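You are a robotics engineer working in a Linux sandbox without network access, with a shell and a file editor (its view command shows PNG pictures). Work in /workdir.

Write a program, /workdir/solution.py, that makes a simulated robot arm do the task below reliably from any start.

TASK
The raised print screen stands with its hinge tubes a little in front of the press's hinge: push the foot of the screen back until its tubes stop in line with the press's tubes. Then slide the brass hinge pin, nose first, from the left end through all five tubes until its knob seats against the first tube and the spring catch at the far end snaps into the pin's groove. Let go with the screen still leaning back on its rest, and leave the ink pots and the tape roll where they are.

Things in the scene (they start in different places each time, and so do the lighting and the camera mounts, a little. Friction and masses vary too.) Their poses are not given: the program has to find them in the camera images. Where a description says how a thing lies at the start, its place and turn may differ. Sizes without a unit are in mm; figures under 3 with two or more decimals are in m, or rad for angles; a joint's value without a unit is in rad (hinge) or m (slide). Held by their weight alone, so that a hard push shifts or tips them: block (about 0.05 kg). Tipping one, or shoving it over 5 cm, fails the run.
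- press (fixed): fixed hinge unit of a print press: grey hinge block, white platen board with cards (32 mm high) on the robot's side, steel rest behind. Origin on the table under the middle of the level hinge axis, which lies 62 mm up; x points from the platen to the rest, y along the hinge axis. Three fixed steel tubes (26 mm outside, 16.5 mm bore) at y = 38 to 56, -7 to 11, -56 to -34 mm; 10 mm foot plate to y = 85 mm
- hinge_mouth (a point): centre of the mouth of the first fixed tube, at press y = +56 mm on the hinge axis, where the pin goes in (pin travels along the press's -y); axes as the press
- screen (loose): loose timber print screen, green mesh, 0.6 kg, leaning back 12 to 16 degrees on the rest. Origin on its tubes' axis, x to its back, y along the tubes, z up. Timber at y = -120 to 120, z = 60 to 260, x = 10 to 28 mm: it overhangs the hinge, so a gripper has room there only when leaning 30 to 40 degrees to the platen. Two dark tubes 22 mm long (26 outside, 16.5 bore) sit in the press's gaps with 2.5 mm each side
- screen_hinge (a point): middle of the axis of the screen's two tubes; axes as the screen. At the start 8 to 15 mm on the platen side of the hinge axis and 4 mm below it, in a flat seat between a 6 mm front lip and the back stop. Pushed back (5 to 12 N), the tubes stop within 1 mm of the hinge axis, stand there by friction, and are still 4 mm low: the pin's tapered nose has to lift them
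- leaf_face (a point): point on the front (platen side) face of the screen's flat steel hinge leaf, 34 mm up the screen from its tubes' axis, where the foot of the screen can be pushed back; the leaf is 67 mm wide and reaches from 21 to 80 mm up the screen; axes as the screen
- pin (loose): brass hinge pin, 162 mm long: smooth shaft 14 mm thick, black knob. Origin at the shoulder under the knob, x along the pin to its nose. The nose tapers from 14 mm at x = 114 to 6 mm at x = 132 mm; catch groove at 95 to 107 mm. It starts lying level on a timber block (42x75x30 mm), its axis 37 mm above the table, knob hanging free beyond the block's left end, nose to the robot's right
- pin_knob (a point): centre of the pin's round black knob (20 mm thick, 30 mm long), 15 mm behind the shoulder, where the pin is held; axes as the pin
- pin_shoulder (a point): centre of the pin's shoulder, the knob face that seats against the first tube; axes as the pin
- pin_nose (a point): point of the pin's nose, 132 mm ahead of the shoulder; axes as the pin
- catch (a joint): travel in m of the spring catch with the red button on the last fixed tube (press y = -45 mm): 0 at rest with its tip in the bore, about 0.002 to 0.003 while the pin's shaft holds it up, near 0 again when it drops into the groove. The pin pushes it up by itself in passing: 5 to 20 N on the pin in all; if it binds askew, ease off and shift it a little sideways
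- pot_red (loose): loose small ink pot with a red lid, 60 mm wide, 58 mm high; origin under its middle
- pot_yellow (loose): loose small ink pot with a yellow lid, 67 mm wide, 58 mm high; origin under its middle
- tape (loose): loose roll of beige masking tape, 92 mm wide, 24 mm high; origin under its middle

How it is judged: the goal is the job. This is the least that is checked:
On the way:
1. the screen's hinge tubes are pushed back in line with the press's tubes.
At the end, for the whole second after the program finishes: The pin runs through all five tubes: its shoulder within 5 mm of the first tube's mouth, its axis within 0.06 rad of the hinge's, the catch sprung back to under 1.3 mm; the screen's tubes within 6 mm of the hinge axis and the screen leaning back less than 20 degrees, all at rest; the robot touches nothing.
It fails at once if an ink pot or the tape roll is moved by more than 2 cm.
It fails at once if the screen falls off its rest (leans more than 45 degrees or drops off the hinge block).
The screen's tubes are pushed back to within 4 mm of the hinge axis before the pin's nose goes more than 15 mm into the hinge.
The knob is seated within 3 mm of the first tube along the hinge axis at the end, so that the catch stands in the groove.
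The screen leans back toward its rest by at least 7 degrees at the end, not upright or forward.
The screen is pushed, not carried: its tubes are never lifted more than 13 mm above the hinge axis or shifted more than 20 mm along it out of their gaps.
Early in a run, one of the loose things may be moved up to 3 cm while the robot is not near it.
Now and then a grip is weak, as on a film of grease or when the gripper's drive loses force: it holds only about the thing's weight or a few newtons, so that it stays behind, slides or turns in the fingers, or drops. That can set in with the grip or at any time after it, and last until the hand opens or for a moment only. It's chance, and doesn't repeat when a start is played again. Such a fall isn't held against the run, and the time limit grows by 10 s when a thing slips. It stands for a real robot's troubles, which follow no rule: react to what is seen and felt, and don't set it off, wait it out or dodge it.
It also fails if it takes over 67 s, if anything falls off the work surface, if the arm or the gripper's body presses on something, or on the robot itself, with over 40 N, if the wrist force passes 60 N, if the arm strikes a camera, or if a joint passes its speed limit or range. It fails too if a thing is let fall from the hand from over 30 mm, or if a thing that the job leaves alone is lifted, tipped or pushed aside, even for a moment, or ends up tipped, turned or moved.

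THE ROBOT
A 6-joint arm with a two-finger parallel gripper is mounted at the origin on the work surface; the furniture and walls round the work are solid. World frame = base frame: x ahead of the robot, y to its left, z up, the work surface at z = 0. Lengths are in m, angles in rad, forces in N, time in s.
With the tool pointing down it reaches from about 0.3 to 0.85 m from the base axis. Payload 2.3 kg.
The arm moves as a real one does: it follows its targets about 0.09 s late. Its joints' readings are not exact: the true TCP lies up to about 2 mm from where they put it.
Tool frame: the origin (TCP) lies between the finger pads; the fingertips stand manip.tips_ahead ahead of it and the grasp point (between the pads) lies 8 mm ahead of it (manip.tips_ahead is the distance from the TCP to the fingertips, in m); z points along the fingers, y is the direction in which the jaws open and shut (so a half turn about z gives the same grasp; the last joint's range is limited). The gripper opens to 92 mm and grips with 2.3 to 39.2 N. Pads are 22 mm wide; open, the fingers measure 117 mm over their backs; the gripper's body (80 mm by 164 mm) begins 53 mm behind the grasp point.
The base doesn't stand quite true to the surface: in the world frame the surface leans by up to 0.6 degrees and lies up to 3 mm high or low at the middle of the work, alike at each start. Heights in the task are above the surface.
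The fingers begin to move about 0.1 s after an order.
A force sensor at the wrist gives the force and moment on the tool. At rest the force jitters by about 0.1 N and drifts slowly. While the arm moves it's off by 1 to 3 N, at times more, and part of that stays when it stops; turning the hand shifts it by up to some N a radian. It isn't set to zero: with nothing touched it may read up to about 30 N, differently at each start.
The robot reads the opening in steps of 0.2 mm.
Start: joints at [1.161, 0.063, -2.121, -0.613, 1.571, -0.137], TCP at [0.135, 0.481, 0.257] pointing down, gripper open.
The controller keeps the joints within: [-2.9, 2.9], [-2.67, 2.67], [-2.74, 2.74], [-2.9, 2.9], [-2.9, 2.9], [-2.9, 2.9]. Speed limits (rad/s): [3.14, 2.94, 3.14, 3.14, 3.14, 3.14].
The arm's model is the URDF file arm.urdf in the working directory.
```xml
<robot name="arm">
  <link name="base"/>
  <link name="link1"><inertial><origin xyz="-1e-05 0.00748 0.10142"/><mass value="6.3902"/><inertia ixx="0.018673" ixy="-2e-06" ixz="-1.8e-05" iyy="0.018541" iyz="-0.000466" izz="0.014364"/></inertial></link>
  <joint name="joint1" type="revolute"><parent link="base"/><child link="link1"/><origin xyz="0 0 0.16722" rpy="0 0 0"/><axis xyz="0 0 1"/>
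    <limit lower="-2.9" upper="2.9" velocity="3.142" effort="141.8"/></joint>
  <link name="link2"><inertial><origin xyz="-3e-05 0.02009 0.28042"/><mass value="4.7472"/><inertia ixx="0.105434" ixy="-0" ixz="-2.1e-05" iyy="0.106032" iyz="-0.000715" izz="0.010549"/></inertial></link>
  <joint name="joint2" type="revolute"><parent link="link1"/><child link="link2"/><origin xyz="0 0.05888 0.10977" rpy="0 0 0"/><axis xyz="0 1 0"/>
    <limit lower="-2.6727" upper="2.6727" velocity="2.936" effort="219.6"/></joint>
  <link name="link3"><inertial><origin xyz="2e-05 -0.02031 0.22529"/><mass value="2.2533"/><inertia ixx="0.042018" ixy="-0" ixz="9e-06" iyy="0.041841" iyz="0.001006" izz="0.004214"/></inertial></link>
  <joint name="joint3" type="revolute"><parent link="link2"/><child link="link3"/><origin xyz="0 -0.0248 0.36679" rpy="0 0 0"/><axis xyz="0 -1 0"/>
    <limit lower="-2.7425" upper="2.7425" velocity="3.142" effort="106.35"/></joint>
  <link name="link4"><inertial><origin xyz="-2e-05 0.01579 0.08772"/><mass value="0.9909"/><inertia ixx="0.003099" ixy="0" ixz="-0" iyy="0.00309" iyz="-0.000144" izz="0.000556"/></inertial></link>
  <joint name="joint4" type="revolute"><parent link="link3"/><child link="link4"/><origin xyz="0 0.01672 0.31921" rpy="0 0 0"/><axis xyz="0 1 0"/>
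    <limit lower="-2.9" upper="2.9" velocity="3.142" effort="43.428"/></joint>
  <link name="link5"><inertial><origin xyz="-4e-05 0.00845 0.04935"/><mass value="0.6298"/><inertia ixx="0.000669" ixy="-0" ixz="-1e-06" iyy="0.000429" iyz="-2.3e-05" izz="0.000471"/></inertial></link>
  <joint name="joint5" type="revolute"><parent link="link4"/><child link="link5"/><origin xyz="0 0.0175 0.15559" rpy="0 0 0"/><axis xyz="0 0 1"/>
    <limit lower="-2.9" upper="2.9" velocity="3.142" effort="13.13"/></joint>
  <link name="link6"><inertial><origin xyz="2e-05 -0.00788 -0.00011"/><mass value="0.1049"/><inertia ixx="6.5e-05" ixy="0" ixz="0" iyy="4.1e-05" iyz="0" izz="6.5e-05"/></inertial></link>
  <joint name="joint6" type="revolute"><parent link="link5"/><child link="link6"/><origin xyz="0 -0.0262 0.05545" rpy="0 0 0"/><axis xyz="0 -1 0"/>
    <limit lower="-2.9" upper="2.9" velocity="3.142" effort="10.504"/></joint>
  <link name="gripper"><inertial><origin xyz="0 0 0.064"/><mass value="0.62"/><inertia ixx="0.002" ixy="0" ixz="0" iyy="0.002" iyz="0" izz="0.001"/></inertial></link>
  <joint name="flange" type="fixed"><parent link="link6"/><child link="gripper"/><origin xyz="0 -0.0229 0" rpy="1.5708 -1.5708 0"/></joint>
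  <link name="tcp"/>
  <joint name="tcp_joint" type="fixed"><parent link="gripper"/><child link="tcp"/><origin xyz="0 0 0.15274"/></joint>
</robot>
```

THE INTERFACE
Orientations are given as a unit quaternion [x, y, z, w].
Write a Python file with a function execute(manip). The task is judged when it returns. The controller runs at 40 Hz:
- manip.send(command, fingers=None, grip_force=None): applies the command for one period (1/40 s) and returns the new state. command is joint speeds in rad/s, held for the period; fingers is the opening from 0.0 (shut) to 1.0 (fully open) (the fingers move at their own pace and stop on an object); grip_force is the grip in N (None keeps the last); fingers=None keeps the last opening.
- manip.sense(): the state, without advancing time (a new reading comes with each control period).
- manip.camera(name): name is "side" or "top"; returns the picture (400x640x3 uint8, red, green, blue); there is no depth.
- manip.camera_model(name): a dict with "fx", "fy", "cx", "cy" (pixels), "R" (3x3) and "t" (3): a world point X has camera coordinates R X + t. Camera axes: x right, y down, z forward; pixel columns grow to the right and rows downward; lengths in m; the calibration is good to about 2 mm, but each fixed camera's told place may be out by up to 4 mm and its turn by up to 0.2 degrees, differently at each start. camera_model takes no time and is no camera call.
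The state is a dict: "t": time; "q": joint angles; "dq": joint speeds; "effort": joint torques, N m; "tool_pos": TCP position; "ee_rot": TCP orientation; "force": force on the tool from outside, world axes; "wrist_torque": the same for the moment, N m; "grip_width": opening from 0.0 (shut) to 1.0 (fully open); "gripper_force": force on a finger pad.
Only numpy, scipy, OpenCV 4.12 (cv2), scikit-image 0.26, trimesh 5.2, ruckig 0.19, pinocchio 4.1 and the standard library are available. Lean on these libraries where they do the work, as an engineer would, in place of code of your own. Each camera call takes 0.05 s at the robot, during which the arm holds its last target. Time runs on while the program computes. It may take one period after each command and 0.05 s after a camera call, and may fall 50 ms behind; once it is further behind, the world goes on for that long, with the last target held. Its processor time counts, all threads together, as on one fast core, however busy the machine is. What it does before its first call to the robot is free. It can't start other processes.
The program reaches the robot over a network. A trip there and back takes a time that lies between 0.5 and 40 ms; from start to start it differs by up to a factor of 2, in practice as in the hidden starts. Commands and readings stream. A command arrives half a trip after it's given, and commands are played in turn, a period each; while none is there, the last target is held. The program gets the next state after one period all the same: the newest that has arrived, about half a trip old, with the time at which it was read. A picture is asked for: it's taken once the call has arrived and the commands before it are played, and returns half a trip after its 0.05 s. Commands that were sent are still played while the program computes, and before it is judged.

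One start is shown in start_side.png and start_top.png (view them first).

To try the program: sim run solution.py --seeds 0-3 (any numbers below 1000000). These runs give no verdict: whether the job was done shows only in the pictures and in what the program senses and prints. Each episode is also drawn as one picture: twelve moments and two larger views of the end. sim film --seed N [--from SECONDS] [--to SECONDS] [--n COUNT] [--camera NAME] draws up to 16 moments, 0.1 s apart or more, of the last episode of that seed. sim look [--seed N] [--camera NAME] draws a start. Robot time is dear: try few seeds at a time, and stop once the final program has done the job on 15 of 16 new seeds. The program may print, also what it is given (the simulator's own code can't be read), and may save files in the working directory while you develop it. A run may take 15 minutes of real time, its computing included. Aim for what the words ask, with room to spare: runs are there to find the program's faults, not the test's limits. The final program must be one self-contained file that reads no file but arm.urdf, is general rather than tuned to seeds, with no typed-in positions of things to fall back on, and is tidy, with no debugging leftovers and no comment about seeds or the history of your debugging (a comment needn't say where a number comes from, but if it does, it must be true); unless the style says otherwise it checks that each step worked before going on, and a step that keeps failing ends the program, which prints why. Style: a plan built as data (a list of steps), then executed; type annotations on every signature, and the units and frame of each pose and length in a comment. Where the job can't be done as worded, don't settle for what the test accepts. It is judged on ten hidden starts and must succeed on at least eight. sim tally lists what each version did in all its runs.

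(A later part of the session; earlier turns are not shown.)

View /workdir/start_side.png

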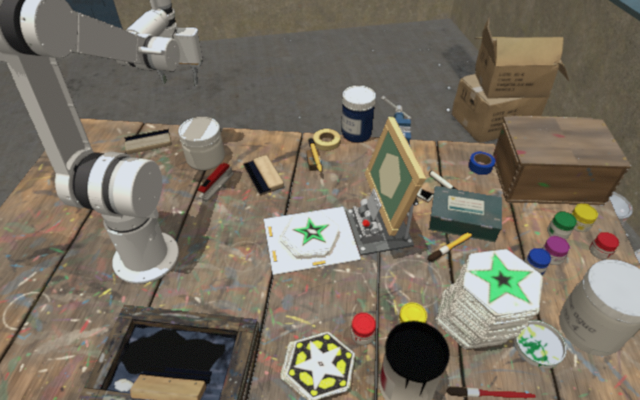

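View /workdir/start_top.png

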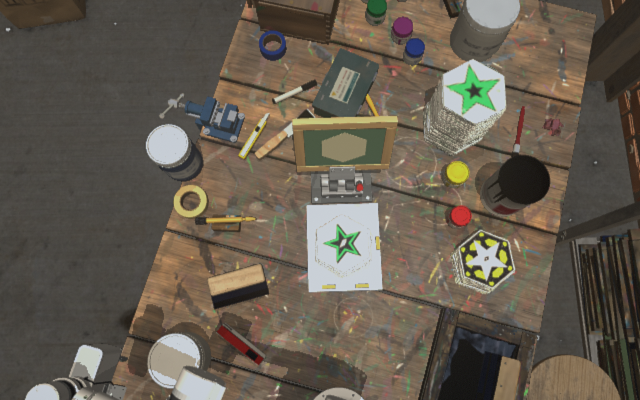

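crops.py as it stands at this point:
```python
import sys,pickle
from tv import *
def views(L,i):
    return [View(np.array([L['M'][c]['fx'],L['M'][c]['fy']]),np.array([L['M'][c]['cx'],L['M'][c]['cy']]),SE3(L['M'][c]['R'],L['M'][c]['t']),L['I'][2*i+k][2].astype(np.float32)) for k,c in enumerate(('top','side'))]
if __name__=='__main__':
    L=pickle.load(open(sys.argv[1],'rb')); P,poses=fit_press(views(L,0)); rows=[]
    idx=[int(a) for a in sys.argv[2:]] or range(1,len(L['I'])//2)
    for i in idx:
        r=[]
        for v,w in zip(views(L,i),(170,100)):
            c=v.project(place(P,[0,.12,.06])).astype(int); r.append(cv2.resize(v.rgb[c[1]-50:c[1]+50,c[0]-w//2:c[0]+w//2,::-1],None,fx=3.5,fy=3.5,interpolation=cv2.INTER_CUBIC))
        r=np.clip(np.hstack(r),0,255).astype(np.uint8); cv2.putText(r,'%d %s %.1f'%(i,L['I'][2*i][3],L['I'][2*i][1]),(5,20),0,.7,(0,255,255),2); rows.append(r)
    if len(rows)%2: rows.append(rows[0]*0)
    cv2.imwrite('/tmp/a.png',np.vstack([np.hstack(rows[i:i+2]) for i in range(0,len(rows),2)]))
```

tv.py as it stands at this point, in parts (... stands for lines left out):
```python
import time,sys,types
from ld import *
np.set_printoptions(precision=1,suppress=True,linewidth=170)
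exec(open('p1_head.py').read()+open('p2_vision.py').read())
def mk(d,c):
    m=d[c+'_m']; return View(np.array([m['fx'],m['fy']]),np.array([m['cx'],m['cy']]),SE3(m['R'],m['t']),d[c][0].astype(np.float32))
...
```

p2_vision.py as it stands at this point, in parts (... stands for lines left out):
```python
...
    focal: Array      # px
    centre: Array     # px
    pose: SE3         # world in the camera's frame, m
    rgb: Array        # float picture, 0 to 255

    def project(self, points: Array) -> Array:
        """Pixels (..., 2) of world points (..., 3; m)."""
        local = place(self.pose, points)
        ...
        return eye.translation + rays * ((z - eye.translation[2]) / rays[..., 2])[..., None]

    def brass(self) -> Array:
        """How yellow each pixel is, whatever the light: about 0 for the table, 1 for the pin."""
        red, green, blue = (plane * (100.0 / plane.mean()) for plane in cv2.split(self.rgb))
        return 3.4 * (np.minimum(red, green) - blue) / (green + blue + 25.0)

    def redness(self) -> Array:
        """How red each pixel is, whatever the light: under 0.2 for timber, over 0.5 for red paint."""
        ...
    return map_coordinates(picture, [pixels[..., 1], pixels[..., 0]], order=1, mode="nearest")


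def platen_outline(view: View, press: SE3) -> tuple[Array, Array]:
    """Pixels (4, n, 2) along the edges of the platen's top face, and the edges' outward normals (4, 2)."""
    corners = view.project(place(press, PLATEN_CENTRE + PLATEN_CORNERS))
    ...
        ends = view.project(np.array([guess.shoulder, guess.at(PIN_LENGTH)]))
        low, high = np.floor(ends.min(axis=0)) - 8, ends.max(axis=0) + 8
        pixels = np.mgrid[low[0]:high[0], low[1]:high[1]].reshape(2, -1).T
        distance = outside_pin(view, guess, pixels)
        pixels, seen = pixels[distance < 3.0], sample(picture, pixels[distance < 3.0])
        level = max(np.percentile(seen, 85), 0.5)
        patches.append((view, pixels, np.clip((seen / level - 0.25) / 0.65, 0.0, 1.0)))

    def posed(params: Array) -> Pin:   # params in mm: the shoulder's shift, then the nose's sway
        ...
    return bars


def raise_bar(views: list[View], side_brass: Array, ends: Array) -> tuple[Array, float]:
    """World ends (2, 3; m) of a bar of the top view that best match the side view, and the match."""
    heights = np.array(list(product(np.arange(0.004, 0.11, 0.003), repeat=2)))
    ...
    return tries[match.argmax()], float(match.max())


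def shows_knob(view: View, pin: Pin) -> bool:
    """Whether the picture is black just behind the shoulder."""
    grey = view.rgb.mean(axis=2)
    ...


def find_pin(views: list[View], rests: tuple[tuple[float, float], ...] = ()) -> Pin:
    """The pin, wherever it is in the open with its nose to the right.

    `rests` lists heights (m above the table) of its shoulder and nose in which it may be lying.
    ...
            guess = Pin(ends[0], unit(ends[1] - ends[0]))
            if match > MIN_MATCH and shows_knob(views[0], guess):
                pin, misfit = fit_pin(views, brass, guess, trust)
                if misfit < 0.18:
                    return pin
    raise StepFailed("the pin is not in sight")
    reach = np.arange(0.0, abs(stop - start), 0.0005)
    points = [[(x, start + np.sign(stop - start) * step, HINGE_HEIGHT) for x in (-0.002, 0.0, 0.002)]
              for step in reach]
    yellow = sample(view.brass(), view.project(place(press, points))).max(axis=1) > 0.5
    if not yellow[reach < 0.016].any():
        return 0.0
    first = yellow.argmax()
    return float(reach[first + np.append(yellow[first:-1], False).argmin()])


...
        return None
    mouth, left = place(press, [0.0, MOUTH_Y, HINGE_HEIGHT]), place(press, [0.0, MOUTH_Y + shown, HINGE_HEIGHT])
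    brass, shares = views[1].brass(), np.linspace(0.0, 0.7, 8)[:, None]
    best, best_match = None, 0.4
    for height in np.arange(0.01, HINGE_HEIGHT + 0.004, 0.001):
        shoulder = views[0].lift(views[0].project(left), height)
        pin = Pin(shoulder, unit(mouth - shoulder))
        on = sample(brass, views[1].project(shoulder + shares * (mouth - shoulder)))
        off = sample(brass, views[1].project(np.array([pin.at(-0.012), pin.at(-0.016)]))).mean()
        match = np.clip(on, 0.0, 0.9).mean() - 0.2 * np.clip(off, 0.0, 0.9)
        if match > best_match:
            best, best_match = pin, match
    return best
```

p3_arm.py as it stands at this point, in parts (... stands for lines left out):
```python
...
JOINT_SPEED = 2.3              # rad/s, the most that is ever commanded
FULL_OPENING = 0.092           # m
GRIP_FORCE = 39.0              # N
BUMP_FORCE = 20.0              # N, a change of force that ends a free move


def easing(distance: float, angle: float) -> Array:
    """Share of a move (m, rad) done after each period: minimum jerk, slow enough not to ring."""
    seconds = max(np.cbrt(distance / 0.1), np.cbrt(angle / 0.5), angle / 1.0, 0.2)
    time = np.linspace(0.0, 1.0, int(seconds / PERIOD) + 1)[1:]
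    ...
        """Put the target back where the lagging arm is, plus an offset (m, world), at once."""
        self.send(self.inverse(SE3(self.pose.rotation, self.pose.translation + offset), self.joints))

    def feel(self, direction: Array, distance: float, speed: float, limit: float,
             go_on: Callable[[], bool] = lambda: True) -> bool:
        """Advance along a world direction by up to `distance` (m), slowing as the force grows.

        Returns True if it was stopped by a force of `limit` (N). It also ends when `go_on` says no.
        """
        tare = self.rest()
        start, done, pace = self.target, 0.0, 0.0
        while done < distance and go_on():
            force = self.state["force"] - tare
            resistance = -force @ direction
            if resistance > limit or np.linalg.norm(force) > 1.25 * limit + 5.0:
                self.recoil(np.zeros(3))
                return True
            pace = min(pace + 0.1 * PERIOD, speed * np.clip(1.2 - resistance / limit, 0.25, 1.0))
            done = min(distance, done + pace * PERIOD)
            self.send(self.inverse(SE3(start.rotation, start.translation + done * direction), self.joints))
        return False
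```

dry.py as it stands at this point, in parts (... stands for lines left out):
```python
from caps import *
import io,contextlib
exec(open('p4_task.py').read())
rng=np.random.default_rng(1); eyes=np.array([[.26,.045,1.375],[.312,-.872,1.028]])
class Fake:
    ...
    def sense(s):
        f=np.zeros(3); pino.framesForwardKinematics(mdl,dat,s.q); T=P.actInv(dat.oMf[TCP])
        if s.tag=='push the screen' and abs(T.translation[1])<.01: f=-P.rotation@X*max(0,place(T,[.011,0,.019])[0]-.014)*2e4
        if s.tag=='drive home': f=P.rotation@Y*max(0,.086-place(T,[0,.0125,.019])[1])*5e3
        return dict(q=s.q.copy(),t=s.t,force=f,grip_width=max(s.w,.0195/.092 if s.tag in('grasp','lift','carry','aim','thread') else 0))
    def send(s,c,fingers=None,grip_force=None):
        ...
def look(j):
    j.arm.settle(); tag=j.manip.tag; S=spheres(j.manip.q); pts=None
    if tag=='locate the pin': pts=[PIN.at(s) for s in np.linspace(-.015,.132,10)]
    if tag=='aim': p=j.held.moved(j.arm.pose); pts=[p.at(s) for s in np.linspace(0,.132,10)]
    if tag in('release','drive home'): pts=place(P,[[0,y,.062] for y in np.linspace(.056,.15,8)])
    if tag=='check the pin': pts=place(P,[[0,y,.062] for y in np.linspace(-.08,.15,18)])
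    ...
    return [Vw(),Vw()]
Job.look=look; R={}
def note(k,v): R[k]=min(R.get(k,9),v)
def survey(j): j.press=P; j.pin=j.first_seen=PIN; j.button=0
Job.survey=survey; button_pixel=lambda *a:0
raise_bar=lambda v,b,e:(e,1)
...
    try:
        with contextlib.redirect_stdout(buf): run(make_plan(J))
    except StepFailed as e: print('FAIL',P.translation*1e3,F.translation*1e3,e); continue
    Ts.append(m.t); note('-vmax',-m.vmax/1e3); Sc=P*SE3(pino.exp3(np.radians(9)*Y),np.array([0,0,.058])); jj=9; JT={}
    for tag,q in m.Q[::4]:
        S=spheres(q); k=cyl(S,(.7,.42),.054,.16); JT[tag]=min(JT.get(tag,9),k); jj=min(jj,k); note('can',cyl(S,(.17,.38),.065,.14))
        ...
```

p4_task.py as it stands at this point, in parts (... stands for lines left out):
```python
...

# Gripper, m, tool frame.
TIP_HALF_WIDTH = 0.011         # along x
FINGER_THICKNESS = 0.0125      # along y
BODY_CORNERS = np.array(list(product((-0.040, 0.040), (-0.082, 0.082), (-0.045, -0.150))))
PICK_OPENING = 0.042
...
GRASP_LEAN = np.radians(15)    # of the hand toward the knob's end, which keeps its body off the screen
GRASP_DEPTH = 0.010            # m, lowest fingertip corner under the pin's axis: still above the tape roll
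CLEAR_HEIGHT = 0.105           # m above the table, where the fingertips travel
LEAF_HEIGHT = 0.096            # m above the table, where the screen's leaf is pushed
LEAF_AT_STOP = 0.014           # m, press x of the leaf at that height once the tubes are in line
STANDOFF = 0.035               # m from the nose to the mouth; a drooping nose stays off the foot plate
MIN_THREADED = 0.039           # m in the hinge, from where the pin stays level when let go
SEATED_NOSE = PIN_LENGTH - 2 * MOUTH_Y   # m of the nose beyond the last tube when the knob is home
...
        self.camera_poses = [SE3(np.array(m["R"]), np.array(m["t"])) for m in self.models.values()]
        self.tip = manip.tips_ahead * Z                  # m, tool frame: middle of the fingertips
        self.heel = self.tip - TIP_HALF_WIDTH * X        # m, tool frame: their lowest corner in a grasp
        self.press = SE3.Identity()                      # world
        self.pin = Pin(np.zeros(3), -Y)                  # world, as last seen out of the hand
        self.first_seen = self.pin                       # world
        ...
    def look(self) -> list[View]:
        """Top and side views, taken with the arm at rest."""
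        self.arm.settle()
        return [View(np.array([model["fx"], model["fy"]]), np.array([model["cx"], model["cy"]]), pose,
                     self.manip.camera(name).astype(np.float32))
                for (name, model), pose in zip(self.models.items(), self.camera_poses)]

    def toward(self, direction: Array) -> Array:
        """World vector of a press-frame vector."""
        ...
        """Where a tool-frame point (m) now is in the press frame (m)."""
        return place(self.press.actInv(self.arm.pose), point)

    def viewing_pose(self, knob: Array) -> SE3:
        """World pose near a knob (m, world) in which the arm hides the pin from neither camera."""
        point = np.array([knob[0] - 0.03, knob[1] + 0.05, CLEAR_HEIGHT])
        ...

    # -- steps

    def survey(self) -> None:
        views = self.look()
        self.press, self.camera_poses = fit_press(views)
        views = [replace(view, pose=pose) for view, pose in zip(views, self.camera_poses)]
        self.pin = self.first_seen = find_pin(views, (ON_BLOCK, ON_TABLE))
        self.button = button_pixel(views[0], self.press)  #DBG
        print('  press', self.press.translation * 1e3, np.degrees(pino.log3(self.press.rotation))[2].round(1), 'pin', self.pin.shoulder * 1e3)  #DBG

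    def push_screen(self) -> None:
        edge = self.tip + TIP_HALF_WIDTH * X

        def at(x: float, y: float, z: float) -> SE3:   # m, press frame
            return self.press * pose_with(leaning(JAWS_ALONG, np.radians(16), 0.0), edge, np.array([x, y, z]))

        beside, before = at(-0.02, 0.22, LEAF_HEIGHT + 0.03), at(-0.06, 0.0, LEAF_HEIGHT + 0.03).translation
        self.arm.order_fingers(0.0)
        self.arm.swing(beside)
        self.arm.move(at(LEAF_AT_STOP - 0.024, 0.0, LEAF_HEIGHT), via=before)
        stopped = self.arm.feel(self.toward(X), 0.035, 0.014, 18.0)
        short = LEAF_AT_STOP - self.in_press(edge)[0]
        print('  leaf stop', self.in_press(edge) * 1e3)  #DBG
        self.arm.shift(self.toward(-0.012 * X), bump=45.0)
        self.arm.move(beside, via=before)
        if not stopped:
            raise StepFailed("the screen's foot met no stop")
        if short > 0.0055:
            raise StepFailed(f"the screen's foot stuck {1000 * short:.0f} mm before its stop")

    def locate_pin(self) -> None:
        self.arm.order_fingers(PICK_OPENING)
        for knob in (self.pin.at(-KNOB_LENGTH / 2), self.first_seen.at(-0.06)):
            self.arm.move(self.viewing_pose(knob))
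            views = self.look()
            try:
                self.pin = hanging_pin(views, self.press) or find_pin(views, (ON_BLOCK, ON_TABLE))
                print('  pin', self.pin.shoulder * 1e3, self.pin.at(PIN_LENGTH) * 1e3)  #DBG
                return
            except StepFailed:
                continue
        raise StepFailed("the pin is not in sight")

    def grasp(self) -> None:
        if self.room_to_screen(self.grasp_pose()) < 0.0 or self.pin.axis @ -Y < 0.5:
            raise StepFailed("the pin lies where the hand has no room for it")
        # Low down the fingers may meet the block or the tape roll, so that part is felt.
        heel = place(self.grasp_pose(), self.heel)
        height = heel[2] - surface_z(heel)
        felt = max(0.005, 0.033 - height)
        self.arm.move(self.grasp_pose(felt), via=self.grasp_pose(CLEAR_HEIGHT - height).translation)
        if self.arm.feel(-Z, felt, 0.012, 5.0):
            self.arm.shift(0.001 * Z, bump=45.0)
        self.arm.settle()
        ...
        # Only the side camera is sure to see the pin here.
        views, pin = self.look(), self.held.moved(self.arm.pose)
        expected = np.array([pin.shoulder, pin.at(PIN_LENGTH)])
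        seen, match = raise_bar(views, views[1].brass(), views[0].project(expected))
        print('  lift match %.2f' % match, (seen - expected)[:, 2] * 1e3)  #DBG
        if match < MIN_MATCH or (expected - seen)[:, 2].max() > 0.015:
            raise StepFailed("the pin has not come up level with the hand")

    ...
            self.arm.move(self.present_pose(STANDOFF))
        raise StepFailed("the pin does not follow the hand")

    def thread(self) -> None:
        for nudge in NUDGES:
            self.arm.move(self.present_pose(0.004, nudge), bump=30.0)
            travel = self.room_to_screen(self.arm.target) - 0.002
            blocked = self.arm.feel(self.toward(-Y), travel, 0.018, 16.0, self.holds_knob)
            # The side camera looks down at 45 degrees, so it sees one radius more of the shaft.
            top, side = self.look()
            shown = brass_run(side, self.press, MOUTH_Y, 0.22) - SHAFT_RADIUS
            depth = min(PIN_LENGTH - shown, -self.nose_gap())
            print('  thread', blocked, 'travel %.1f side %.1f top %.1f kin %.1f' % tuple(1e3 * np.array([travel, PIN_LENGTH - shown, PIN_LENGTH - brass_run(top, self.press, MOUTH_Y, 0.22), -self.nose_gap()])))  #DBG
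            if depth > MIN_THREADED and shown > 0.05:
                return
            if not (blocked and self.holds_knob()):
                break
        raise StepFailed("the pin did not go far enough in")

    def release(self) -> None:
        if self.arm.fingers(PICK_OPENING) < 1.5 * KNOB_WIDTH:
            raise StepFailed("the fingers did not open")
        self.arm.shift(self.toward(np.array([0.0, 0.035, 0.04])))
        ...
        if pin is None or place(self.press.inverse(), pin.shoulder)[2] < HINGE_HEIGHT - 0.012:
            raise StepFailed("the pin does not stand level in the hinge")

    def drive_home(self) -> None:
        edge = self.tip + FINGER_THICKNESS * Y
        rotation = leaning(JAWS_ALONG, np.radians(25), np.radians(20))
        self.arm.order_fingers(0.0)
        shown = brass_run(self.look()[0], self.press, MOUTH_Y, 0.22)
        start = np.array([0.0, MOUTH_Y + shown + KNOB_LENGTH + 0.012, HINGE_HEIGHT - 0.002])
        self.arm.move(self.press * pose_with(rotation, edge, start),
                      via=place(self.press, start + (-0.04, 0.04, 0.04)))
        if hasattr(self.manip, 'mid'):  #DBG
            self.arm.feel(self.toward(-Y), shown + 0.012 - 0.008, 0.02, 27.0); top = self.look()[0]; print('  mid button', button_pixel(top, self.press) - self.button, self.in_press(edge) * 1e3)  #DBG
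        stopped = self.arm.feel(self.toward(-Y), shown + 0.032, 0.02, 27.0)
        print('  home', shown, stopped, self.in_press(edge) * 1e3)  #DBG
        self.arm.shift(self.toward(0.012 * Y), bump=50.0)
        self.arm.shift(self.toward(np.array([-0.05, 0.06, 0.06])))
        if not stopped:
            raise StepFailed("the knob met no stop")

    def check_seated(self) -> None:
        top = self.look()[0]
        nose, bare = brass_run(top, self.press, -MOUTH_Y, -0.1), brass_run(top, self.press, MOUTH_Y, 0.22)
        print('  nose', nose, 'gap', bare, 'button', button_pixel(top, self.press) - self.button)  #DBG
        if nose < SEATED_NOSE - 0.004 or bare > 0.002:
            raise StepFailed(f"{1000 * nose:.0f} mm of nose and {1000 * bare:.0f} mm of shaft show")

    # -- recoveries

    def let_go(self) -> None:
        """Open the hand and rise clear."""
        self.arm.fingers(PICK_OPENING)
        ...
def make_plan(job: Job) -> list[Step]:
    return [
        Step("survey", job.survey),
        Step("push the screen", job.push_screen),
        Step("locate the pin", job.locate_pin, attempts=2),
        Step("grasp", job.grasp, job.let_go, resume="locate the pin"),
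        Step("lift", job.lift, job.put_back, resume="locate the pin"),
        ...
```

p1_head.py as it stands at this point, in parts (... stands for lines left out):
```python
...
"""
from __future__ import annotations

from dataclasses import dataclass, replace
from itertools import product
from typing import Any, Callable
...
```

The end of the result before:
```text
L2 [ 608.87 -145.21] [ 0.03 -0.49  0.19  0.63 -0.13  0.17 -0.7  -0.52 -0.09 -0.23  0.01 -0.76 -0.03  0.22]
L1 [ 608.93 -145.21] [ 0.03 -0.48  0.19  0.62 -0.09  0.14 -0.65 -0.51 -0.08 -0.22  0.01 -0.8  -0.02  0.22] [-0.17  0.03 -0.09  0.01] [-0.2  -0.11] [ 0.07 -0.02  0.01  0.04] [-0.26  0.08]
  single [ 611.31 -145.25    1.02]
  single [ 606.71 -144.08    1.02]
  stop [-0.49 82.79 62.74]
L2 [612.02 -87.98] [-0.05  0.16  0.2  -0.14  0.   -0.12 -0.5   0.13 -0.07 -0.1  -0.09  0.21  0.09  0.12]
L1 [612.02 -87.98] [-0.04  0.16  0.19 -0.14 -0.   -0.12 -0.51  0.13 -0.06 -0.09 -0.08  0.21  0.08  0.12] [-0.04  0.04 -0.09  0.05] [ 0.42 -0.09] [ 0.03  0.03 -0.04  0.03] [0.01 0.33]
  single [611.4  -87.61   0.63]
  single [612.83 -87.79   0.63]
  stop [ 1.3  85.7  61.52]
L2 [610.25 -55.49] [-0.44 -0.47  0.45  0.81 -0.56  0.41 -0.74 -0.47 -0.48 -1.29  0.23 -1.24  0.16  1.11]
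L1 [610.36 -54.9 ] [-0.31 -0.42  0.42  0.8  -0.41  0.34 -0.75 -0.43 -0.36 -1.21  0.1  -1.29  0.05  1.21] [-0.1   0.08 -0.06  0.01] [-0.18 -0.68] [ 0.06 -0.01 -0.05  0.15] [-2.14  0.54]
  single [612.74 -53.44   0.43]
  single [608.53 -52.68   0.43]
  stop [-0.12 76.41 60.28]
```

```bash
cd /workdir; cat > an3.py <<'E'
import glob
from crops import *
def edge(v,P,z=.29,rng=(0.0,.10)):
    xs=np.arange(*rng,.0005); R,G,B=cv2.split(v.rgb); f=(G-R)/(G+R+20); out=[]
    for y in(-.065,.065):
        p=sample(f,v.project(place(P,[[[x,y+k,z] for k in(-.008,0,.008)] for x in xs]))).mean(1)
        g=p>0.01; i=g.argmax(); out.append(xs[i+np.append(g[i:-1],False).argmin()]*1e3)
    return np.array(out)
for f in sorted(glob.glob('data/run_*'))[3:]:
    L=pickle.load(open(f,'rb')); P,poses=fit_press(views(L,0)); n=len(L['I'])//2
    print(f[-12:],P.translation*1e3,[(L['I'][2*i][3][:6],edge(replace(views(L,i)[0],pose=poses[0]),P).round(1).tolist()) for i in sorted({0,min(1,n-1),n-1})])
for d in load():
    V=[mk(d,'top'),mk(d,'side')]; P,poses=fit_press(V); print(edge(replace(V[0],pose=poses[0]),P),end='')
E
python3 an3.py
```

```text
17703.743.pk [517.9 -99.7   1. ] [('survey', [59.0, 59.0]), ('grasp', [57.5, 57.0]), ('aim', [57.5, 57.0])]
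17757.071.pk [ 608.9 -145.2    1.3] [('survey', [58.5, 59.0]), ('grasp', [58.0, 57.5]), ('check_', [58.5, 58.5])]
18248.053.pk [517.9 -99.7   1. ] [('survey', [59.0, 59.0]), ('check ', [57.5, 57.0]), ('check ', [57.5, 57.5])]
18567.421.pk [612.  -88.    0.9] [('survey', [59.5, 59.0]), ('check ', [57.5, 57.5]), ('check ', [58.0, 59.0])]
20259.977.pk [608.2 -14.8   0.4] [('survey', [59.0, 58.5]), ('locate', [57.0, 57.5]), ('lift', [57.5, 57.5])]
20319.703.pk [ 606.8 -111.6    1.1] [('survey', [59.0, 59.0])]
20451.592.pk [610.4 -54.9   0.7] [('survey', [58.5, 58.0]), ('locate', [57.0, 57.0]), ('check ', [57.5, 58.5])]
[58.5 59. ][59.5 59. ][59.  58.5][59. 59.][58.  58.5][59.5 58.5][58. 58.][58. 58.][59. 59.][59.  59.5][59. 59.]
```

```bash
cd /workdir; sed -i 's/def edge(v,P,z=.29,rng=(0.0,.10))/def edge(v,P,z=.14,rng=(0.0,.06))/; s/out.append(xs\[i+np.append(g\[i:-1\],False).argmin()\]\*1e3)/out.append(xs[i]*1e3)/' an3.py; python3 an3.py; sed -i 's/g=p>0.01;/g=p>(p[-20:].mean()+p.min())\/2;/' an3.py; echo; python3 an3.py
```

```text
17703.743.pk [517.9 -99.7   1. ] [('survey', [23.0, 2.5]), ('grasp', [30.5, 0.0]), ('aim', [30.5, 0.0])]
17757.071.pk [ 608.9 -145.2    1.3] [('survey', [23.0, 0.0]), ('grasp', [31.0, 8.5]), ('check_', [30.5, 0.0])]
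18248.053.pk [517.9 -99.7   1. ] [('survey', [23.0, 2.5]), ('check ', [30.5, 0.0]), ('check ', [30.0, 2.5])]
18567.421.pk [612.  -88.    0.9] [('survey', [23.5, 0.0]), ('check ', [31.0, 1.0]), ('check ', [30.5, 1.0])]
20259.977.pk [608.2 -14.8   0.4] [('survey', [1.5, 0.0]), ('locate', [0.0, 7.0]), ('lift', [1.5, 0.0])]
20319.703.pk [ 606.8 -111.6    1.1] [('survey', [23.0, 22.0])]
20451.592.pk [610.4 -54.9   0.7] [('survey', [0.0, 0.0]), ('locate', [0.0, 0.0]), ('check ', [0.0, 0.0])]
[23.  0.][23.5  0. ][0. 0.][23.   0.5][21.5 21.5][23.5 24. ][22.5  0. ][23. 23.][22.  0.][22.5 23. ][22.5 22. ]
17703.743.pk [517.9 -99.7   1. ] [('survey', [0.0, 0.0]), ('grasp', [0.0, 0.0]), ('aim', [0.0, 0.0])]
17757.071.pk [ 608.9 -145.2    1.3] [('survey', [0.0, 0.0]), ('grasp', [0.0, 0.0]), ('check_', [0.0, 0.0])]
18248.053.pk [517.9 -99.7   1. ] [('survey', [0.0, 0.0]), ('check ', [0.0, 0.0]), ('check ', [0.0, 0.0])]
18567.421.pk [612.  -88.    0.9] [('survey', [0.0, 0.0]), ('check ', [0.0, 0.0]), ('check ', [0.0, 0.0])]
20259.977.pk [608.2 -14.8   0.4] [('survey', [0.0, 0.0]), ('locate', [0.0, 0.0]), ('lift', [0.0, 0.0])]
20319.703.pk [ 606.8 -111.6    1.1] [('survey', [22.0, 22.0])]
20451.592.pk [610.4 -54.9   0.7] [('survey', [0.0, 0.0]), ('locate', [0.0, 0.0]), ('check ', [0.0, 5.5])]
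[0. 0.][0. 0.][0. 0.][0. 0.][20.5 21. ][0. 0.][0. 0.][0. 0.][21.  0.][2.5 3. ][22. 22.]
```

```bash
cd /workdir; python3 - <<'E'
def sub(s,a,b):
    assert s.count(a)==1,(s.count(a),a); return s.replace(a,b)
s=open('p1_head.py').read()
s=sub(s,"\n# Pin, m,","""MESH_FOOT = np.array([0.0307, 0.07, 0.140])      # the green mesh's lower edge, left, with the tubes in line
# Corners of what hides the table behind it from the side camera: the hinge block and the screen.
BLINDS = (np.array(list(product((-0.036, 0.022), (-MOUTH_Y, MOUTH_Y), (0.010, 0.076)))),
          np.array([(x, y, z) for y in (-TIMBER_EDGE_Y, TIMBER_EDGE_Y)
                    for x, z in ((0.018, 0.115), (0.042, 0.112), (0.055, 0.315), (0.085, 0.312))]))

# Pin, m,""")
open('p1_head.py','w').write(s)

s=open('p2_vision.py').read()
s=sub(s,"    rgb: Array        # float picture, 0 to 255\n","    rgb: Array        # float picture, 0 to 255\n    blinds: tuple[Array, ...] = ()   # corners (m, world) of convex things that may hide the pin\n")
s=sub(s,'''about 0 for the table, 1 for the pin."""''','''0 table, 0.8 pin, NaN behind a blind."""''')
s=sub(s,'''        return 3.4 * (np.minimum(red, green) - blue) / (green + blue + 25.0)
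''','''        yellow = 3.4 * (np.minimum(red, green) - blue) / (green + blue + 25.0)
        for corners in self.blinds:
            cv2.fillConvexPoly(yellow, cv2.convexHull(np.round(self.project(corners)).astype(np.int32)), np.nan)
        return yellow
''')
s=sub(s,'''def platen_outline(''','''def brass_share(brass: Array, pixels: Array) -> Array:
    """Mean yellowness of rows of pixels (..., n, 2), over those that are not behind a blind."""
    values = np.clip(sample(brass, pixels), 0.0, 0.9)
    return np.nansum(values, axis=-1) / np.maximum(np.isfinite(values).sum(axis=-1), 1)


def platen_outline(''')
s=sub(s,'''        distance = outside_pin(view, guess, pixels)
        pixels, seen = pixels[distance < 3.0], sample(picture, pixels[distance < 3.0])
        level = max(np.percentile(seen, 85), 0.5)
''','''        pixels = pixels[(outside_pin(view, guess, pixels) < 3.0) & np.isfinite(sample(picture, pixels))]
        seen = sample(picture, pixels)
        level = max(np.percentile(seen, 85), 0.5)
''')
a=s.index('def raise_bar'); b=s.index('def shows_knob')
s=s[:a]+'''def raise_bar(views: list[View], side_brass: Array, bar: Array,
              rests: tuple[tuple[float, float], ...] = ()) -> tuple[Array, float, bool]:
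    """Give a bar (2, 2; px) of the top view the heights that best match the side view.

    `rests` lists heights (m above the table) of shoulder and nose in which the pin may be lying;
    one that matches is preferred and taken as exact, for height is what the cameras tell worst.
    Returns the ends (2, 3; m, world), the match, and whether they are such a rest.
    """
    ground = np.array([surface_z(end) for end in views[0].lift(bar, ON_BLOCK[0])])
    heights = np.array(list(product(np.arange(0.001, 0.11, 0.003), repeat=2)))
    tries = views[0].lift(np.broadcast_to(bar, (len(heights), 2, 2)), ground + heights)
    spans = tries[:, 1] - tries[:, 0]

    def yellow(shares: Array) -> Array:
        return brass_share(side_brass, views[1].project(tries[:, :1] + shares[:, None] * spans[:, None]))

    match = (yellow(np.linspace(0.0, 1.0, 12)) - 0.2 * yellow(np.array([-0.1, -0.06]))
             - 0.2 * yellow(np.array([1.06, 1.1])) - 10.0 * np.abs(np.linalg.norm(spans, axis=1) - PIN_LENGTH))
    for rest in rests:
        resting = match[np.abs(heights - rest).max(axis=1) < 0.007].max()
        if resting > match.max() - 0.05:
            return views[0].lift(bar, ground + rest), float(resting), True
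    return tries[match.argmax()], float(match.max()), False


'''+s[b:]
a=s.index('    """The pin, wherever'); b=s.index('                if misfit < 0.18')
s=s[:a]+'''    """The pin, wherever it is in the open with its nose to the right; `rests` as for raise_bar."""
    brass = [view.brass() for view in views]
    for threshold in (0.64, 0.54, 0.74):
        for bar in shaft_bars(views[0], brass[0] > threshold):
            ends, match, resting = raise_bar(views, brass[1], bar, rests)
            guess = Pin(ends[0], unit(ends[1] - ends[0]))
            if match > MIN_MATCH and shows_knob(views[0], guess):
                pin, misfit = fit_pin(views, brass, guess, 0.0003 if resting else 0.01)
                print(' [thr', threshold, 'match %.2f misfit %.3f]' % (match, misfit), end='')  #DBG
'''+s[b:]
a=s.index('    yellow = sample(view.brass(), view.project(place(press, points)))'); b=s.index('    return float(reach[first')
s=s[:a]+'''    values = sample(view.brass(), view.project(place(press, points))).max(axis=1)
    yellow = values > 0.5
    first = yellow.argmax()
    if not yellow.any() or reach[first] - reach[np.isfinite(values).argmax()] > 0.016:
        return 0.0
'''+s[b:]
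a=s.index('        on = sample(brass'); b=s.index('        if match > best_match')
s=s[:a]+'''        match = (brass_share(brass, views[1].project(shoulder + shares * (mouth - shoulder)))
                 - 0.2 * brass_share(brass, views[1].project(np.array([pin.at(-0.012), pin.at(-0.016)]))))
'''+s[b:]
s=sub(s,"best, best_match = None, 0.4","best, best_match = None, MIN_MATCH")
s+='''def mesh_shortfall(view: View, press: SE3) -> float:
    """How far (m) the foot of the screen's green mesh stands in front of its place when in line."""
    red, green, blue = cv2.split(view.rgb)
    greenness = (green - np.maximum(red, blue)) / (green + 20.0)
    forward = np.arange(-0.012, 0.02, 0.0005)
    shortfalls = []
    for corner in (MESH_FOOT, MESH_FOOT * (1, -1, 1)):
        points = corner - forward[:, None, None] * X + np.linspace(-0.008, 0.008, 5)[:, None] * Y
        is_green = sample(greenness, view.project(place(press, points))).mean(axis=1) > 0.0
        if not is_green[0]:
            raise StepFailed("the screen is not on its rest")
        shortfalls.append(forward[np.append(is_green[:-1], False).argmin()])
    print(' mesh', np.array(shortfalls) * 1e3, end='')  #DBG
    return float(max(shortfalls))


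'''
open('p2_vision.py','w').write(s)

s=open('p3_arm.py').read()
a=s.index('    def feel')
s=s[:a]+'''    def feel(self, direction: Array, distance: float, speed: float, limit: float,
             go_on: Callable[[], bool] = lambda: True) -> bool:
        """Advance along a world direction by up to `distance` (m) at up to `speed` (m/s).

        The hand slows as the resistance grows and gives way to side forces, which would wedge what
        it pushes. Returns True if `limit` (N) stopped it; it also ends when `go_on` says no.
        """
        tare = self.rest()
        start, done, pace, aside = self.target, 0.0, 0.0, np.zeros(3)
        while done < distance and go_on():
            force = self.state["force"] - tare
            resistance = -force @ direction
            if resistance > limit or np.linalg.norm(force) > 1.25 * limit + 5.0:
                self.recoil(np.zeros(3))
                return True
            sideways = force + resistance * direction
            sideways *= max(0.0, 1.0 - FORCE_NOISE / np.linalg.norm(sideways))
            aside = np.clip(aside + GIVE * PERIOD * sideways, -MAX_GIVE, MAX_GIVE)
            pace = min(pace + 0.1 * PERIOD, speed * np.clip(1.3 - resistance / limit, 0.3, 1.0))
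            done = min(distance, done + pace * PERIOD)
            self.send(self.inverse(SE3(start.rotation, start.translation + done * direction + aside), self.joints))
        return False


'''
s=sub(s,"ends a free move\n","ends a free move\nFORCE_NOISE = 1.0              # N, at a creeping pace\nGIVE = 0.0004                  # m/s of sideways yielding per N\nMAX_GIVE = 0.006               # m\n")
s=s.replace("FORCE_NOISE / np.linalg.norm(sideways)","FORCE_NOISE / (np.linalg.norm(sideways) + 1e-9)")
open('p3_arm.py','w').write(s)

s=open('p4_task.py').read()
s=sub(s,'''        return [View(np.array([model["fx"], model["fy"]]), np.array([model["cx"], model["cy"]]), pose,
                     self.manip.camera(name).astype(np.float32))
                for (name, model), pose in zip(self.models.items(), self.camera_poses)]
''','''        top, side = (View(np.array([model["fx"], model["fy"]]), np.array([model["cx"], model["cy"]]), pose,
                          self.manip.camera(name).astype(np.float32))
                     for (name, model), pose in zip(self.models.items(), self.camera_poses))
        return [top, replace(side, blinds=tuple(place(self.press, corners) for corners in BLINDS))]

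    def register(self, error: Array) -> None:
        """Correct the cameras, and all they have told, by an error (m, press frame) found by touch."""
        motion = SE3(np.eye(3), self.toward(error))
        self.press = motion * self.press
        self.pin, self.first_seen = self.pin.moved(motion), self.first_seen.moved(motion)
        self.camera_poses = [pose * motion.inverse() for pose in self.camera_poses]
''')
s=sub(s,'''    def viewing_pose''','''    def pusher_pose(self, point: Array) -> SE3:
        """World pose of the shut fingers, with their right edge on `point` (m, press), to push along -y."""
        return self.press * pose_with(leaning(JAWS_ALONG, np.radians(25), np.radians(20)), self.right_edge, point)

    def viewing_pose''')
s=sub(s,'''        self.press = SE3.Identity() ''','''        self.front_edge = self.tip + TIP_HALF_WIDTH * X  # m, tool frame: pushes the screen
        self.right_edge = self.tip + TIP_THICKNESS * Y   # m, tool frame: pushes the knob
        self.press = SE3.Identity() ''')
s=sub(s,"FINGER_THICKNESS = 0.0125      # along y","TIP_THICKNESS = 0.010          # of one finger, along y")
a=s.index('    def survey'); b=s.index('    def grasp(self)')
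s=s[:a]+'''    def survey(self) -> None:
        self.press, self.camera_poses = fit_press(self.look())
        views = self.look()
        self.pin = self.first_seen = find_pin(views, (ON_BLOCK, ON_TABLE))
        self.button = button_pixel(views[0], self.press); mesh_shortfall(views[0], self.press)  #DBG
        print('  press', self.press.translation * 1e3, np.degrees(pino.log3(self.press.rotation))[2].round(1), 'pin', self.pin.shoulder * 1e3)  #DBG

    def touch_mouth(self) -> None:
        """Feel for the first tube's end: the cameras may be a centimetre out along the hinge."""
        self.arm.order_fingers(0.0)
        self.arm.swing(self.pusher_pose(BESIDE))
        self.arm.move(self.pusher_pose(np.array([-0.002, MOUTH_Y + 0.017, HINGE_HEIGHT])))
        if not self.arm.feel(self.toward(-Y), 0.034, 0.014, 4.0):
            self.arm.move(self.pusher_pose(BESIDE))
            raise StepFailed("the first tube is not where it was seen")
        print('  mouth', self.in_press(self.right_edge) * 1e3)  #DBG
        self.register((self.in_press(self.right_edge)[1] - MOUTH_Y) * Y)

    def push_screen(self) -> None:
        def at(point: Array) -> SE3:   # m, press frame
            return self.press * pose_with(leaning(JAWS_ALONG, np.radians(16), 0.0), self.front_edge, point)

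        self.arm.order_fingers(0.0)
        self.arm.move(at(LEAF_AT_STOP - 0.025 * SCREEN_PUSH), via=at(np.array([-0.06, 0.07, 0.12])).translation)
        stopped = self.arm.feel(self.toward(SCREEN_PUSH), 0.038, 0.014, 22.0)
        print('  leaf stop', self.in_press(self.front_edge) * 1e3)  #DBG
        if stopped:
            self.register((self.in_press(self.front_edge) - LEAF_AT_STOP) * X)
        self.arm.shift(self.toward(-0.012 * X), bump=45.0)
        self.arm.move(at(BESIDE), via=at(np.array([-0.06, 0.0, BESIDE[2]])).translation)
        if not stopped:
            raise StepFailed("the screen's foot met no stop")

    def check_screen(self) -> None:
        self.arm.order_fingers(PICK_OPENING)
        self.arm.move(self.viewing_pose(self.pin.at(-KNOB_LENGTH / 2)))
        if mesh_shortfall(self.look()[0], self.press) > 0.0025:
            raise StepFailed("the screen's tubes still stand in front of the hinge")

    def locate_pin(self) -> None:
        for knob in (self.pin.at(-KNOB_LENGTH / 2), self.first_seen.at(-0.06)):
            self.arm.move(self.viewing_pose(knob))
            views = self.look()
            with suppress(StepFailed):
                self.pin = hanging_pin(views, self.press) or find_pin(views, (ON_BLOCK, ON_TABLE))
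                print('  pin', self.pin.shoulder * 1e3, self.pin.at(PIN_LENGTH) * 1e3)  #DBG
                return
        raise StepFailed("the pin is not in sight")

'''+s[b:]
s=sub(s,'''LEAF_HEIGHT = 0.096            # m above the table, where the screen's leaf is pushed
LEAF_AT_STOP = 0.014           # m, press x of the leaf at that height once the tubes are in line
''','''BESIDE = np.array([-0.02, 0.21, 0.125])         # m, press frame: fingertips left of the screen
LEAF_AT_STOP = np.array([0.0145, 0.0, 0.098])   # m, press frame: the pushed point, with the tubes in line
SCREEN_PUSH = unit(X + 0.2 * Z)                 # press frame; pushed level, the tips wedge the screen down
''')
s=sub(s,"seen, match = raise_bar","seen, match, _ = raise_bar").replace(".max() > 0.015:",".max() > 0.018:")
a=s.index('    def thread'); b=s.index('    def release')
s=s[:a]+'''    def thread(self) -> None:
        gap = 0.004
        for nudge in NUDGES:
            self.arm.move(self.present_pose(gap, nudge), bump=30.0)
            travel = self.room_to_screen(self.arm.target) - 0.002
            blocked = self.arm.feel(self.toward(-Y), travel, 0.018, 16.0, self.holds_knob)
            print('  feel', blocked, '%.1f' % (self.nose_gap() * 1e3), end='')  #DBG
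            if not (blocked and self.holds_knob()) or -self.nose_gap() > MIN_THREADED + 0.004:
                break
            gap = self.nose_gap() + 0.006
        # The side camera sees under the hand; looking down at 45 degrees, it sees one radius more of the shaft.
        top, side = self.look()
        shown = brass_run(side, self.press, MOUTH_Y, 0.22) - SHAFT_RADIUS
        print('  thread travel %.1f side %.1f top %.1f kin %.1f' % tuple(1e3 * np.array([travel, PIN_LENGTH - shown, PIN_LENGTH - brass_run(top, self.press, MOUTH_Y, 0.22), -self.nose_gap()])))  #DBG
        if not 0.05 < shown < PIN_LENGTH - MIN_THREADED or -self.nose_gap() < MIN_THREADED:
            raise StepFailed("the pin did not go far enough in")

'''+s[b:]
a=s.index('    def drive_home'); b=s.index('    def check_seated')
s=s[:a]+'''    def drive_home(self) -> None:
        def remaining() -> float:   # m from the fingers' edge to where the seated knob ends
            return float(self.in_press(self.right_edge)[1] - MOUTH_Y - KNOB_LENGTH)

        self.arm.order_fingers(0.0)
        shown = brass_run(self.look()[0], self.press, MOUTH_Y, 0.22)
        start = np.array([0.0, MOUTH_Y + shown + KNOB_LENGTH + 0.010, HINGE_HEIGHT - 0.001])
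        self.arm.move(self.pusher_pose(start), via=place(self.press, start + (-0.04, 0.04, 0.04)))
        if hasattr(self.manip, 'mid'):  #DBG
            self.arm.feel(self.toward(-Y), remaining() - 0.010, 0.02, 27.0); top = self.look()[0]; print('  mid button', button_pixel(top, self.press) - self.button, remaining())  #DBG
        for nudge in NUDGES:
            stopped = self.arm.feel(self.toward(-Y), remaining() + 0.014, 0.02, 28.0)
            short = remaining()
            print('  home', shown, stopped, self.in_press(self.right_edge) * 1e3)  #DBG
            self.arm.shift(self.toward(0.006 * Y), bump=50.0)
            if short < 0.002:
                break
            self.arm.shift(self.toward(nudge))
        self.arm.shift(self.toward(np.array([-0.05, 0.06, 0.06])))
        if not stopped or abs(short) > 0.004:
            raise StepFailed(f"the push ended {1000 * short:.0f} mm from where the knob should seat")

'''+s[b:]
s=sub(s,'''    def let_go(self)''','''    def return_beside(self) -> None:
        """Bring the hand back to where it sets out for the screen."""
        self.arm.move(self.pusher_pose(BESIDE))
        self.arm.move(self.pusher_pose(np.array([-0.03, 0.1, BESIDE[2]])))

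    def let_go(self)''')
s=sub(s,'''        Step("push the screen", job.push_screen),
''','''        Step("touch the hinge", job.touch_mouth, attempts=2),
        Step("push the screen", job.push_screen, job.return_beside),
        Step("check the screen", job.check_screen, job.return_beside, resume="push the screen"),
''')
open('p4_task.py','w').write(s)
s=open('p1_head.py').read(); s=sub(s,"from dataclasses","from contextlib import suppress\nfrom dataclasses"); open('p1_head.py','w').write(s)

s=open('dry.py').read()
s=s.replace("        if s.tag=='drive home': f=P.rotation@Y*max(0,.086-place(T,[0,.0125,.019])[1])*5e3","        if s.tag in('drive home','touch the hinge'): f=P.rotation@Y*max(0,(.086 if s.tag[0]=='d' else .056)-place(T,[0,.01,.019])[1])*2e4")
s=s.replace("(e,1)","(e,1,0); mesh_shortfall=lambda *a:SH.pop()").replace("m=Fake();","SH=[0,.01*(n%2)]; m=Fake();").replace("Sc=P*SE3(pino.exp3(np.radians(9)*Y),np.array([0,0,.058]))","Sc=P*SE3(pino.exp3(np.radians(11)*Y),np.array([0,0,.058])); S0=P*SE3(pino.exp3(np.radians(15)*Y),np.array([-.015,0,.058]))").replace("box(S,Sc,","box(S,S0 if tag[:4] in('touc','push') else Sc,")
s=s.replace("    if tag=='aim'","    if tag=='check the screen': pts=place(P,[[.02,.07,.14],[.02,-.07,.14]])\n    if tag=='aim'")
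open('dry.py','w').write(s)
E
OMP_NUM_THREADS=1 python3 dry.py | grep -v "^jar {'grasp"
cat > an4.py <<'E'
import glob
from crops import *
for f in sorted(glob.glob('data/run_*'))[3:] if len(sys.argv)<2 else sys.argv[1:]:
    L=pickle.load(open(f,'rb')); P,poses=fit_press(views(L,0)); print('\n',f)
    for i in range(len(L['I'])//2):
        V=[replace(v,pose=p) for v,p in zip(views(L,i),poses)]; V[1]=replace(V[1],blinds=tuple(place(P,c) for c in BLINDS)); tag=L['I'][2*i][3]
        print(i,tag,end='')
        try: mesh_shortfall(V[0],P)
        except StepFailed as e: print(e,end='')
        h=hanging_pin(V,P)
        if h: print(' hang',place(P.inverse(),h.shoulder)*1e3,end='')
        print(' runs',[round(brass_run(v,P,MOUTH_Y,.22)*1e3,1) for v in V],end='')
        if tag[:4] in('surv','loca','aim','gras','hove'):
            try: p=find_pin(V,() if tag=='aim' else (ON_BLOCK,ON_TABLE)); print(place(P.inverse(),[p.shoulder,p.at(.132)]).ravel()*1e3,end='')
            except StepFailed as e: print(e,end='')
        print()
E
OMP_NUM_THREADS=1 python3 an4.py
```

```text
jar {'touch the hinge': 4, 'check the screen': 5} [645.   35.    0.1] -12.0 [570.  305.   -1.9] 20.0
jar {'touch the hinge': 4, 'check the screen': 6} [645.   35.    0.1] -12.0 [440.  305.   -1.9] -24.0
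jar {'touch the hinge': 4, 'carry': 8} [645.   35.    0.1] -12.0 [565.  316.3  -1.9] -24.0
jar {'touch the hinge': 4} [645.   35.    0.1] -12.0 [570.  305.   -1.9] -10.0
jar {'touch the hinge': 7, 'grasp': -13, 'lift': -13, 'carry': -18} [645.   29.4   0.1] -12.0 [570.  380.   -2.4] -9.0
jar {'carry': 0} [645.   35.    0.1] -9.0 [546.8 349.   -2.2] 18.0
-vmax -2.3
can 57.3
q3 0.1
q4 11.0
q6 12.7
screen aim 109.9
screen carry 51.5
screen check the pin 101.2
screen check the screen 68.2
screen drive home 28.4
screen grasp 47.0
screen lift 47.1
screen locate the pin 147.9
screen push the screen 14.6
screen release 20.4
screen thread 20.4
screen touch the hinge 14.6
sight0 aim 7.2
sight0 check the pin 16.1
sight0 check the screen 140.2
sight0 drive home 15.3
sight0 locate the pin 63.7
sight0 release 15.3
sight1 aim 50.4
sight1 check the pin 61.9
sight1 check the screen 187.8
sight1 drive home 87.5
sight1 locate the pin 137.6
sight1 release 87.5
z 83.3
30.174999999999354 42.549999999998654

 data/run_1799217703.743.pk
0 survey mesh [8. 8.] runs [0.0, 0.0] [thr 0.64 match 0.69 misfit 0.113][-100.2  387.6   37.   -60.9  261.6   37. ]
1 grasp mesh [0.5 0.5] runs [0.0, 0.0] [thr 0.64 match 0.69 misfit 0.115][-100.2  387.6   37.1  -60.9  261.6   37. ]
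2 lift mesh [0.5 0.5] runs [0.0, 0.0]
3 aim mesh [0.5 0.5] runs [0.0, 163.5] [thr 0.64 match 0.70 misfit 0.112][  1.8 221.4  64.4   1.9  89.4  60.4]
4 aim mesh [0.5 0.5] runs [137.0, 145.5] [thr 0.64 match 0.73 misfit 0.113][  0.4 193.   64.6   1.2  61.1  58.3]

 data/run_1799217757.071.pk
0 survey mesh [9. 8.] runs [0.0, 0.0] [thr 0.64 match 0.69 misfit 0.104][-89.1 402.6  37.2 -87.4 270.6  37. ]
1 grasp mesh [1.  0.5] runs [0.0, 0.0] [thr 0.64 match 0.69 misfit 0.109][-89.  402.2  37.1 -87.5 270.2  37. ]
2 lift mesh [1.  0.5] runs [0.0, 0.0]
3 aim mesh [1.  0.5] runs [0.0, 163.5] [thr 0.64 match 0.68 misfit 0.114][  1.6 221.3  62.1  -1.3  89.3  61. ]
4 aim mesh [1.  0.5] runs [135.0, 142.5] [thr 0.64 match 0.73 misfit 0.113][ -1.5 188.8  66.4   5.6  59.3  42.2]
5 thread mesh [1. 2.] hang [  0.1 119.   61.5] runs [63.0, 70.5]
6 drive_home mesh [1.  2.5] hang [ -0.4 120.6  63.5] runs [64.5, 71.0]
7 check_seated mesh [1.5 0.5] runs [0.0, 0.0]

 data/run_1799218248.053.pk
0 survey mesh [8. 8.] runs [0.0, 0.0] [thr 0.64 match 0.69 misfit 0.113][-100.2  387.6   37.   -60.9  261.6   37. ]
1 check the screen mesh [0.5 0.5] runs [0.0, 0.0]
2 hover mesh [0.5 0.5] runs [0.0, 0.0] [thr 0.64 match 0.70 misfit 0.115][-100.2  387.6   37.   -60.9  261.6   37. ]
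3 lift mesh [0.5 0.5] runs [0.0, 0.0]
4 aim mesh [0.5 0.5] runs [0.0, 163.5] [thr 0.64 match 0.70 misfit 0.108][  1.8 221.4  64.4   1.8  89.5  60.3]
5 thread mesh [0.5 0.5] hang [ -0.6 165.9  65.2] runs [110.0, 118.5]
6 drive home mesh [0.5 0.5] hang [  9.1 168.6  16.2] runs [110.5, 81.0]
7 drive home mesh [0.5 0.5] runs [13.0, 32.5]
8 check the pin mesh [1.5 1.5] hang [  6.  152.   32.1] runs [95.0, 71.0]
9 drive home mesh [1.5 1.5] hang [  5.8 151.5  33.1] runs [94.5, 71.5]
10 drive home mesh [1.5 1.5] runs [24.5, 32.5]
11 check the pin mesh [1.5 1.5] hang [  6.2 153.1  31.1] runs [96.0, 70.5]
12 drive home mesh [1.5 1.5] hang [  6.2 152.6  31.1] runs [95.5, 70.5]
13 drive home mesh [1.5 1.5] runs [24.5, 33.0]
14 check the pin mesh [1.5 1.5] hang [  6.2 153.1  31.1] runs [96.0, 70.5]

 data/run_1799218567.421.pk
0 survey mesh [8.5 8. ] runs [0.0, 0.0] [thr 0.64 match 0.73 misfit 0.106][-108.5  344.9   37.1 -110.8  213.    36.9]
1 check the screen mesh [0.5 0.5] runs [0.0, 0.0]
2 hover mesh [0.5 0.5] runs [0.0, 0.0] [thr 0.64 match 0.74 misfit 0.118][-108.2  344.8   37.1 -110.9  212.9   36.9]
3 lift mesh [0.5 0.5] runs [0.0, 0.0]
4 aim mesh [0.5 0.5] runs [0.0, 163.5] [thr 0.64 match 0.71 misfit 0.109][  2.1 222.1  63.   -1.6  90.2  61.9]
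5 thread mesh [0.5 1. ] hang [ -0.8 151.4  65.1] runs [95.5, 101.0]
6 drive home mesh [1. 2.] hang [  1.3 150.7  57.1] runs [94.5, 97.5]
7 drive home mesh [-1.   2.5] runs [40.5, 55.5]
8 check the pin mesh [0.5 1. ] runs [0.0, 0.0]

 data/run_1799220259.977.pk
0 survey mesh [7.5 7.5] runs [0.0, 0.0] [thr 0.64 match 0.73 misfit 0.111][-138.2  374.8   37.2 -146.5  243.1   37. ]
1 locate the pin mesh [0.5 0.5] runs [0.0, 0.0] [thr 0.64 match 0.72 misfit 0.108][-138.   374.6   37.1 -146.6  242.9   37. ]
2 lift mesh [0.  0.5] runs [0.0, 0.0]
3 aim mesh [0.5 0.5] runs [0.0, 163.5] [thr 0.64 match 0.75 misfit 0.114][  2.3 220.9  64.7   0.   89.   61.2]
4 thread mesh [0. 2.] hang [ -0.1 133.4  62.5] runs [77.5, 85.5]
5 locate the pin mesh [1.5 1.5] runs [0.0, 119.0] [thr 0.64 match 0.75 misfit 0.127][  1.9 224.   10.3   2.3  92.    6.5]
6 lift mesh [1.5 1.5] runs [0.0, 163.5]
7 locate the pin mesh [1.5 1.5] runs [0.0, 118.5] [thr 0.64 match 0.76 misfit 0.123][  4.9 223.7  10.2   1.1  91.8   6.6]
8 lift mesh [1.5 1.5] runs [0.0, 163.5]
9 locate the pin mesh [1.5 1.5] runs [0.0, 118.0] [thr 0.64 match 0.75 misfit 0.117][  8.1 223.6  10.3   0.3  91.9   6.6]
10 lift mesh [1.5 1.5] runs [0.0, 124.5]

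 data/run_1799220319.703.pk
0 survey mesh [9.5 8. ] runs [0.0, 0.0] [thr 0.64 match 0.66 misfit 0.124][-111.4  423.5   37.1 -114.8  291.5   36.9]

 data/run_1799220451.592.pk
0 survey mesh [9.5 9.5] runs [0.0, 0.0] [thr 0.64 match 0.71 misfit 0.130][-107.9  355.6   37.2  -97.5  224.    37. ]
1 locate the pin mesh [1.5 1.5] runs [0.0, 0.0] [thr 0.64 match 0.75 misfit 0.129][-108.   355.5   37.3  -97.5  223.9   37. ]
2 lift mesh [1.5 1.5] runs [0.0, 0.0]
3 aim mesh [1.5 1.5] runs [0.0, 163.5] [thr 0.64 match 0.75 misfit 0.111][ -3.  223.   58.7   1.   91.   57.7]
4 thread mesh [0. 3.] hang [ -0.3 137.9  63.3] runs [82.0, 86.0]
5 release mesh [0.5 3.5] hang [  0.2 138.6  61.3] runs [82.5, 86.5]
6 drive home mesh [0.5 3.5] hang [  0.2 138.6  61.3] runs [82.5, 86.5]
7 check the pin mesh [0.  3.5] runs [50.5, 58.0]
8 drive home mesh [0.  3.5] runs [50.5, 58.0]
9 check the pin mesh [1. 2.] runs [0.0, 0.0]
```

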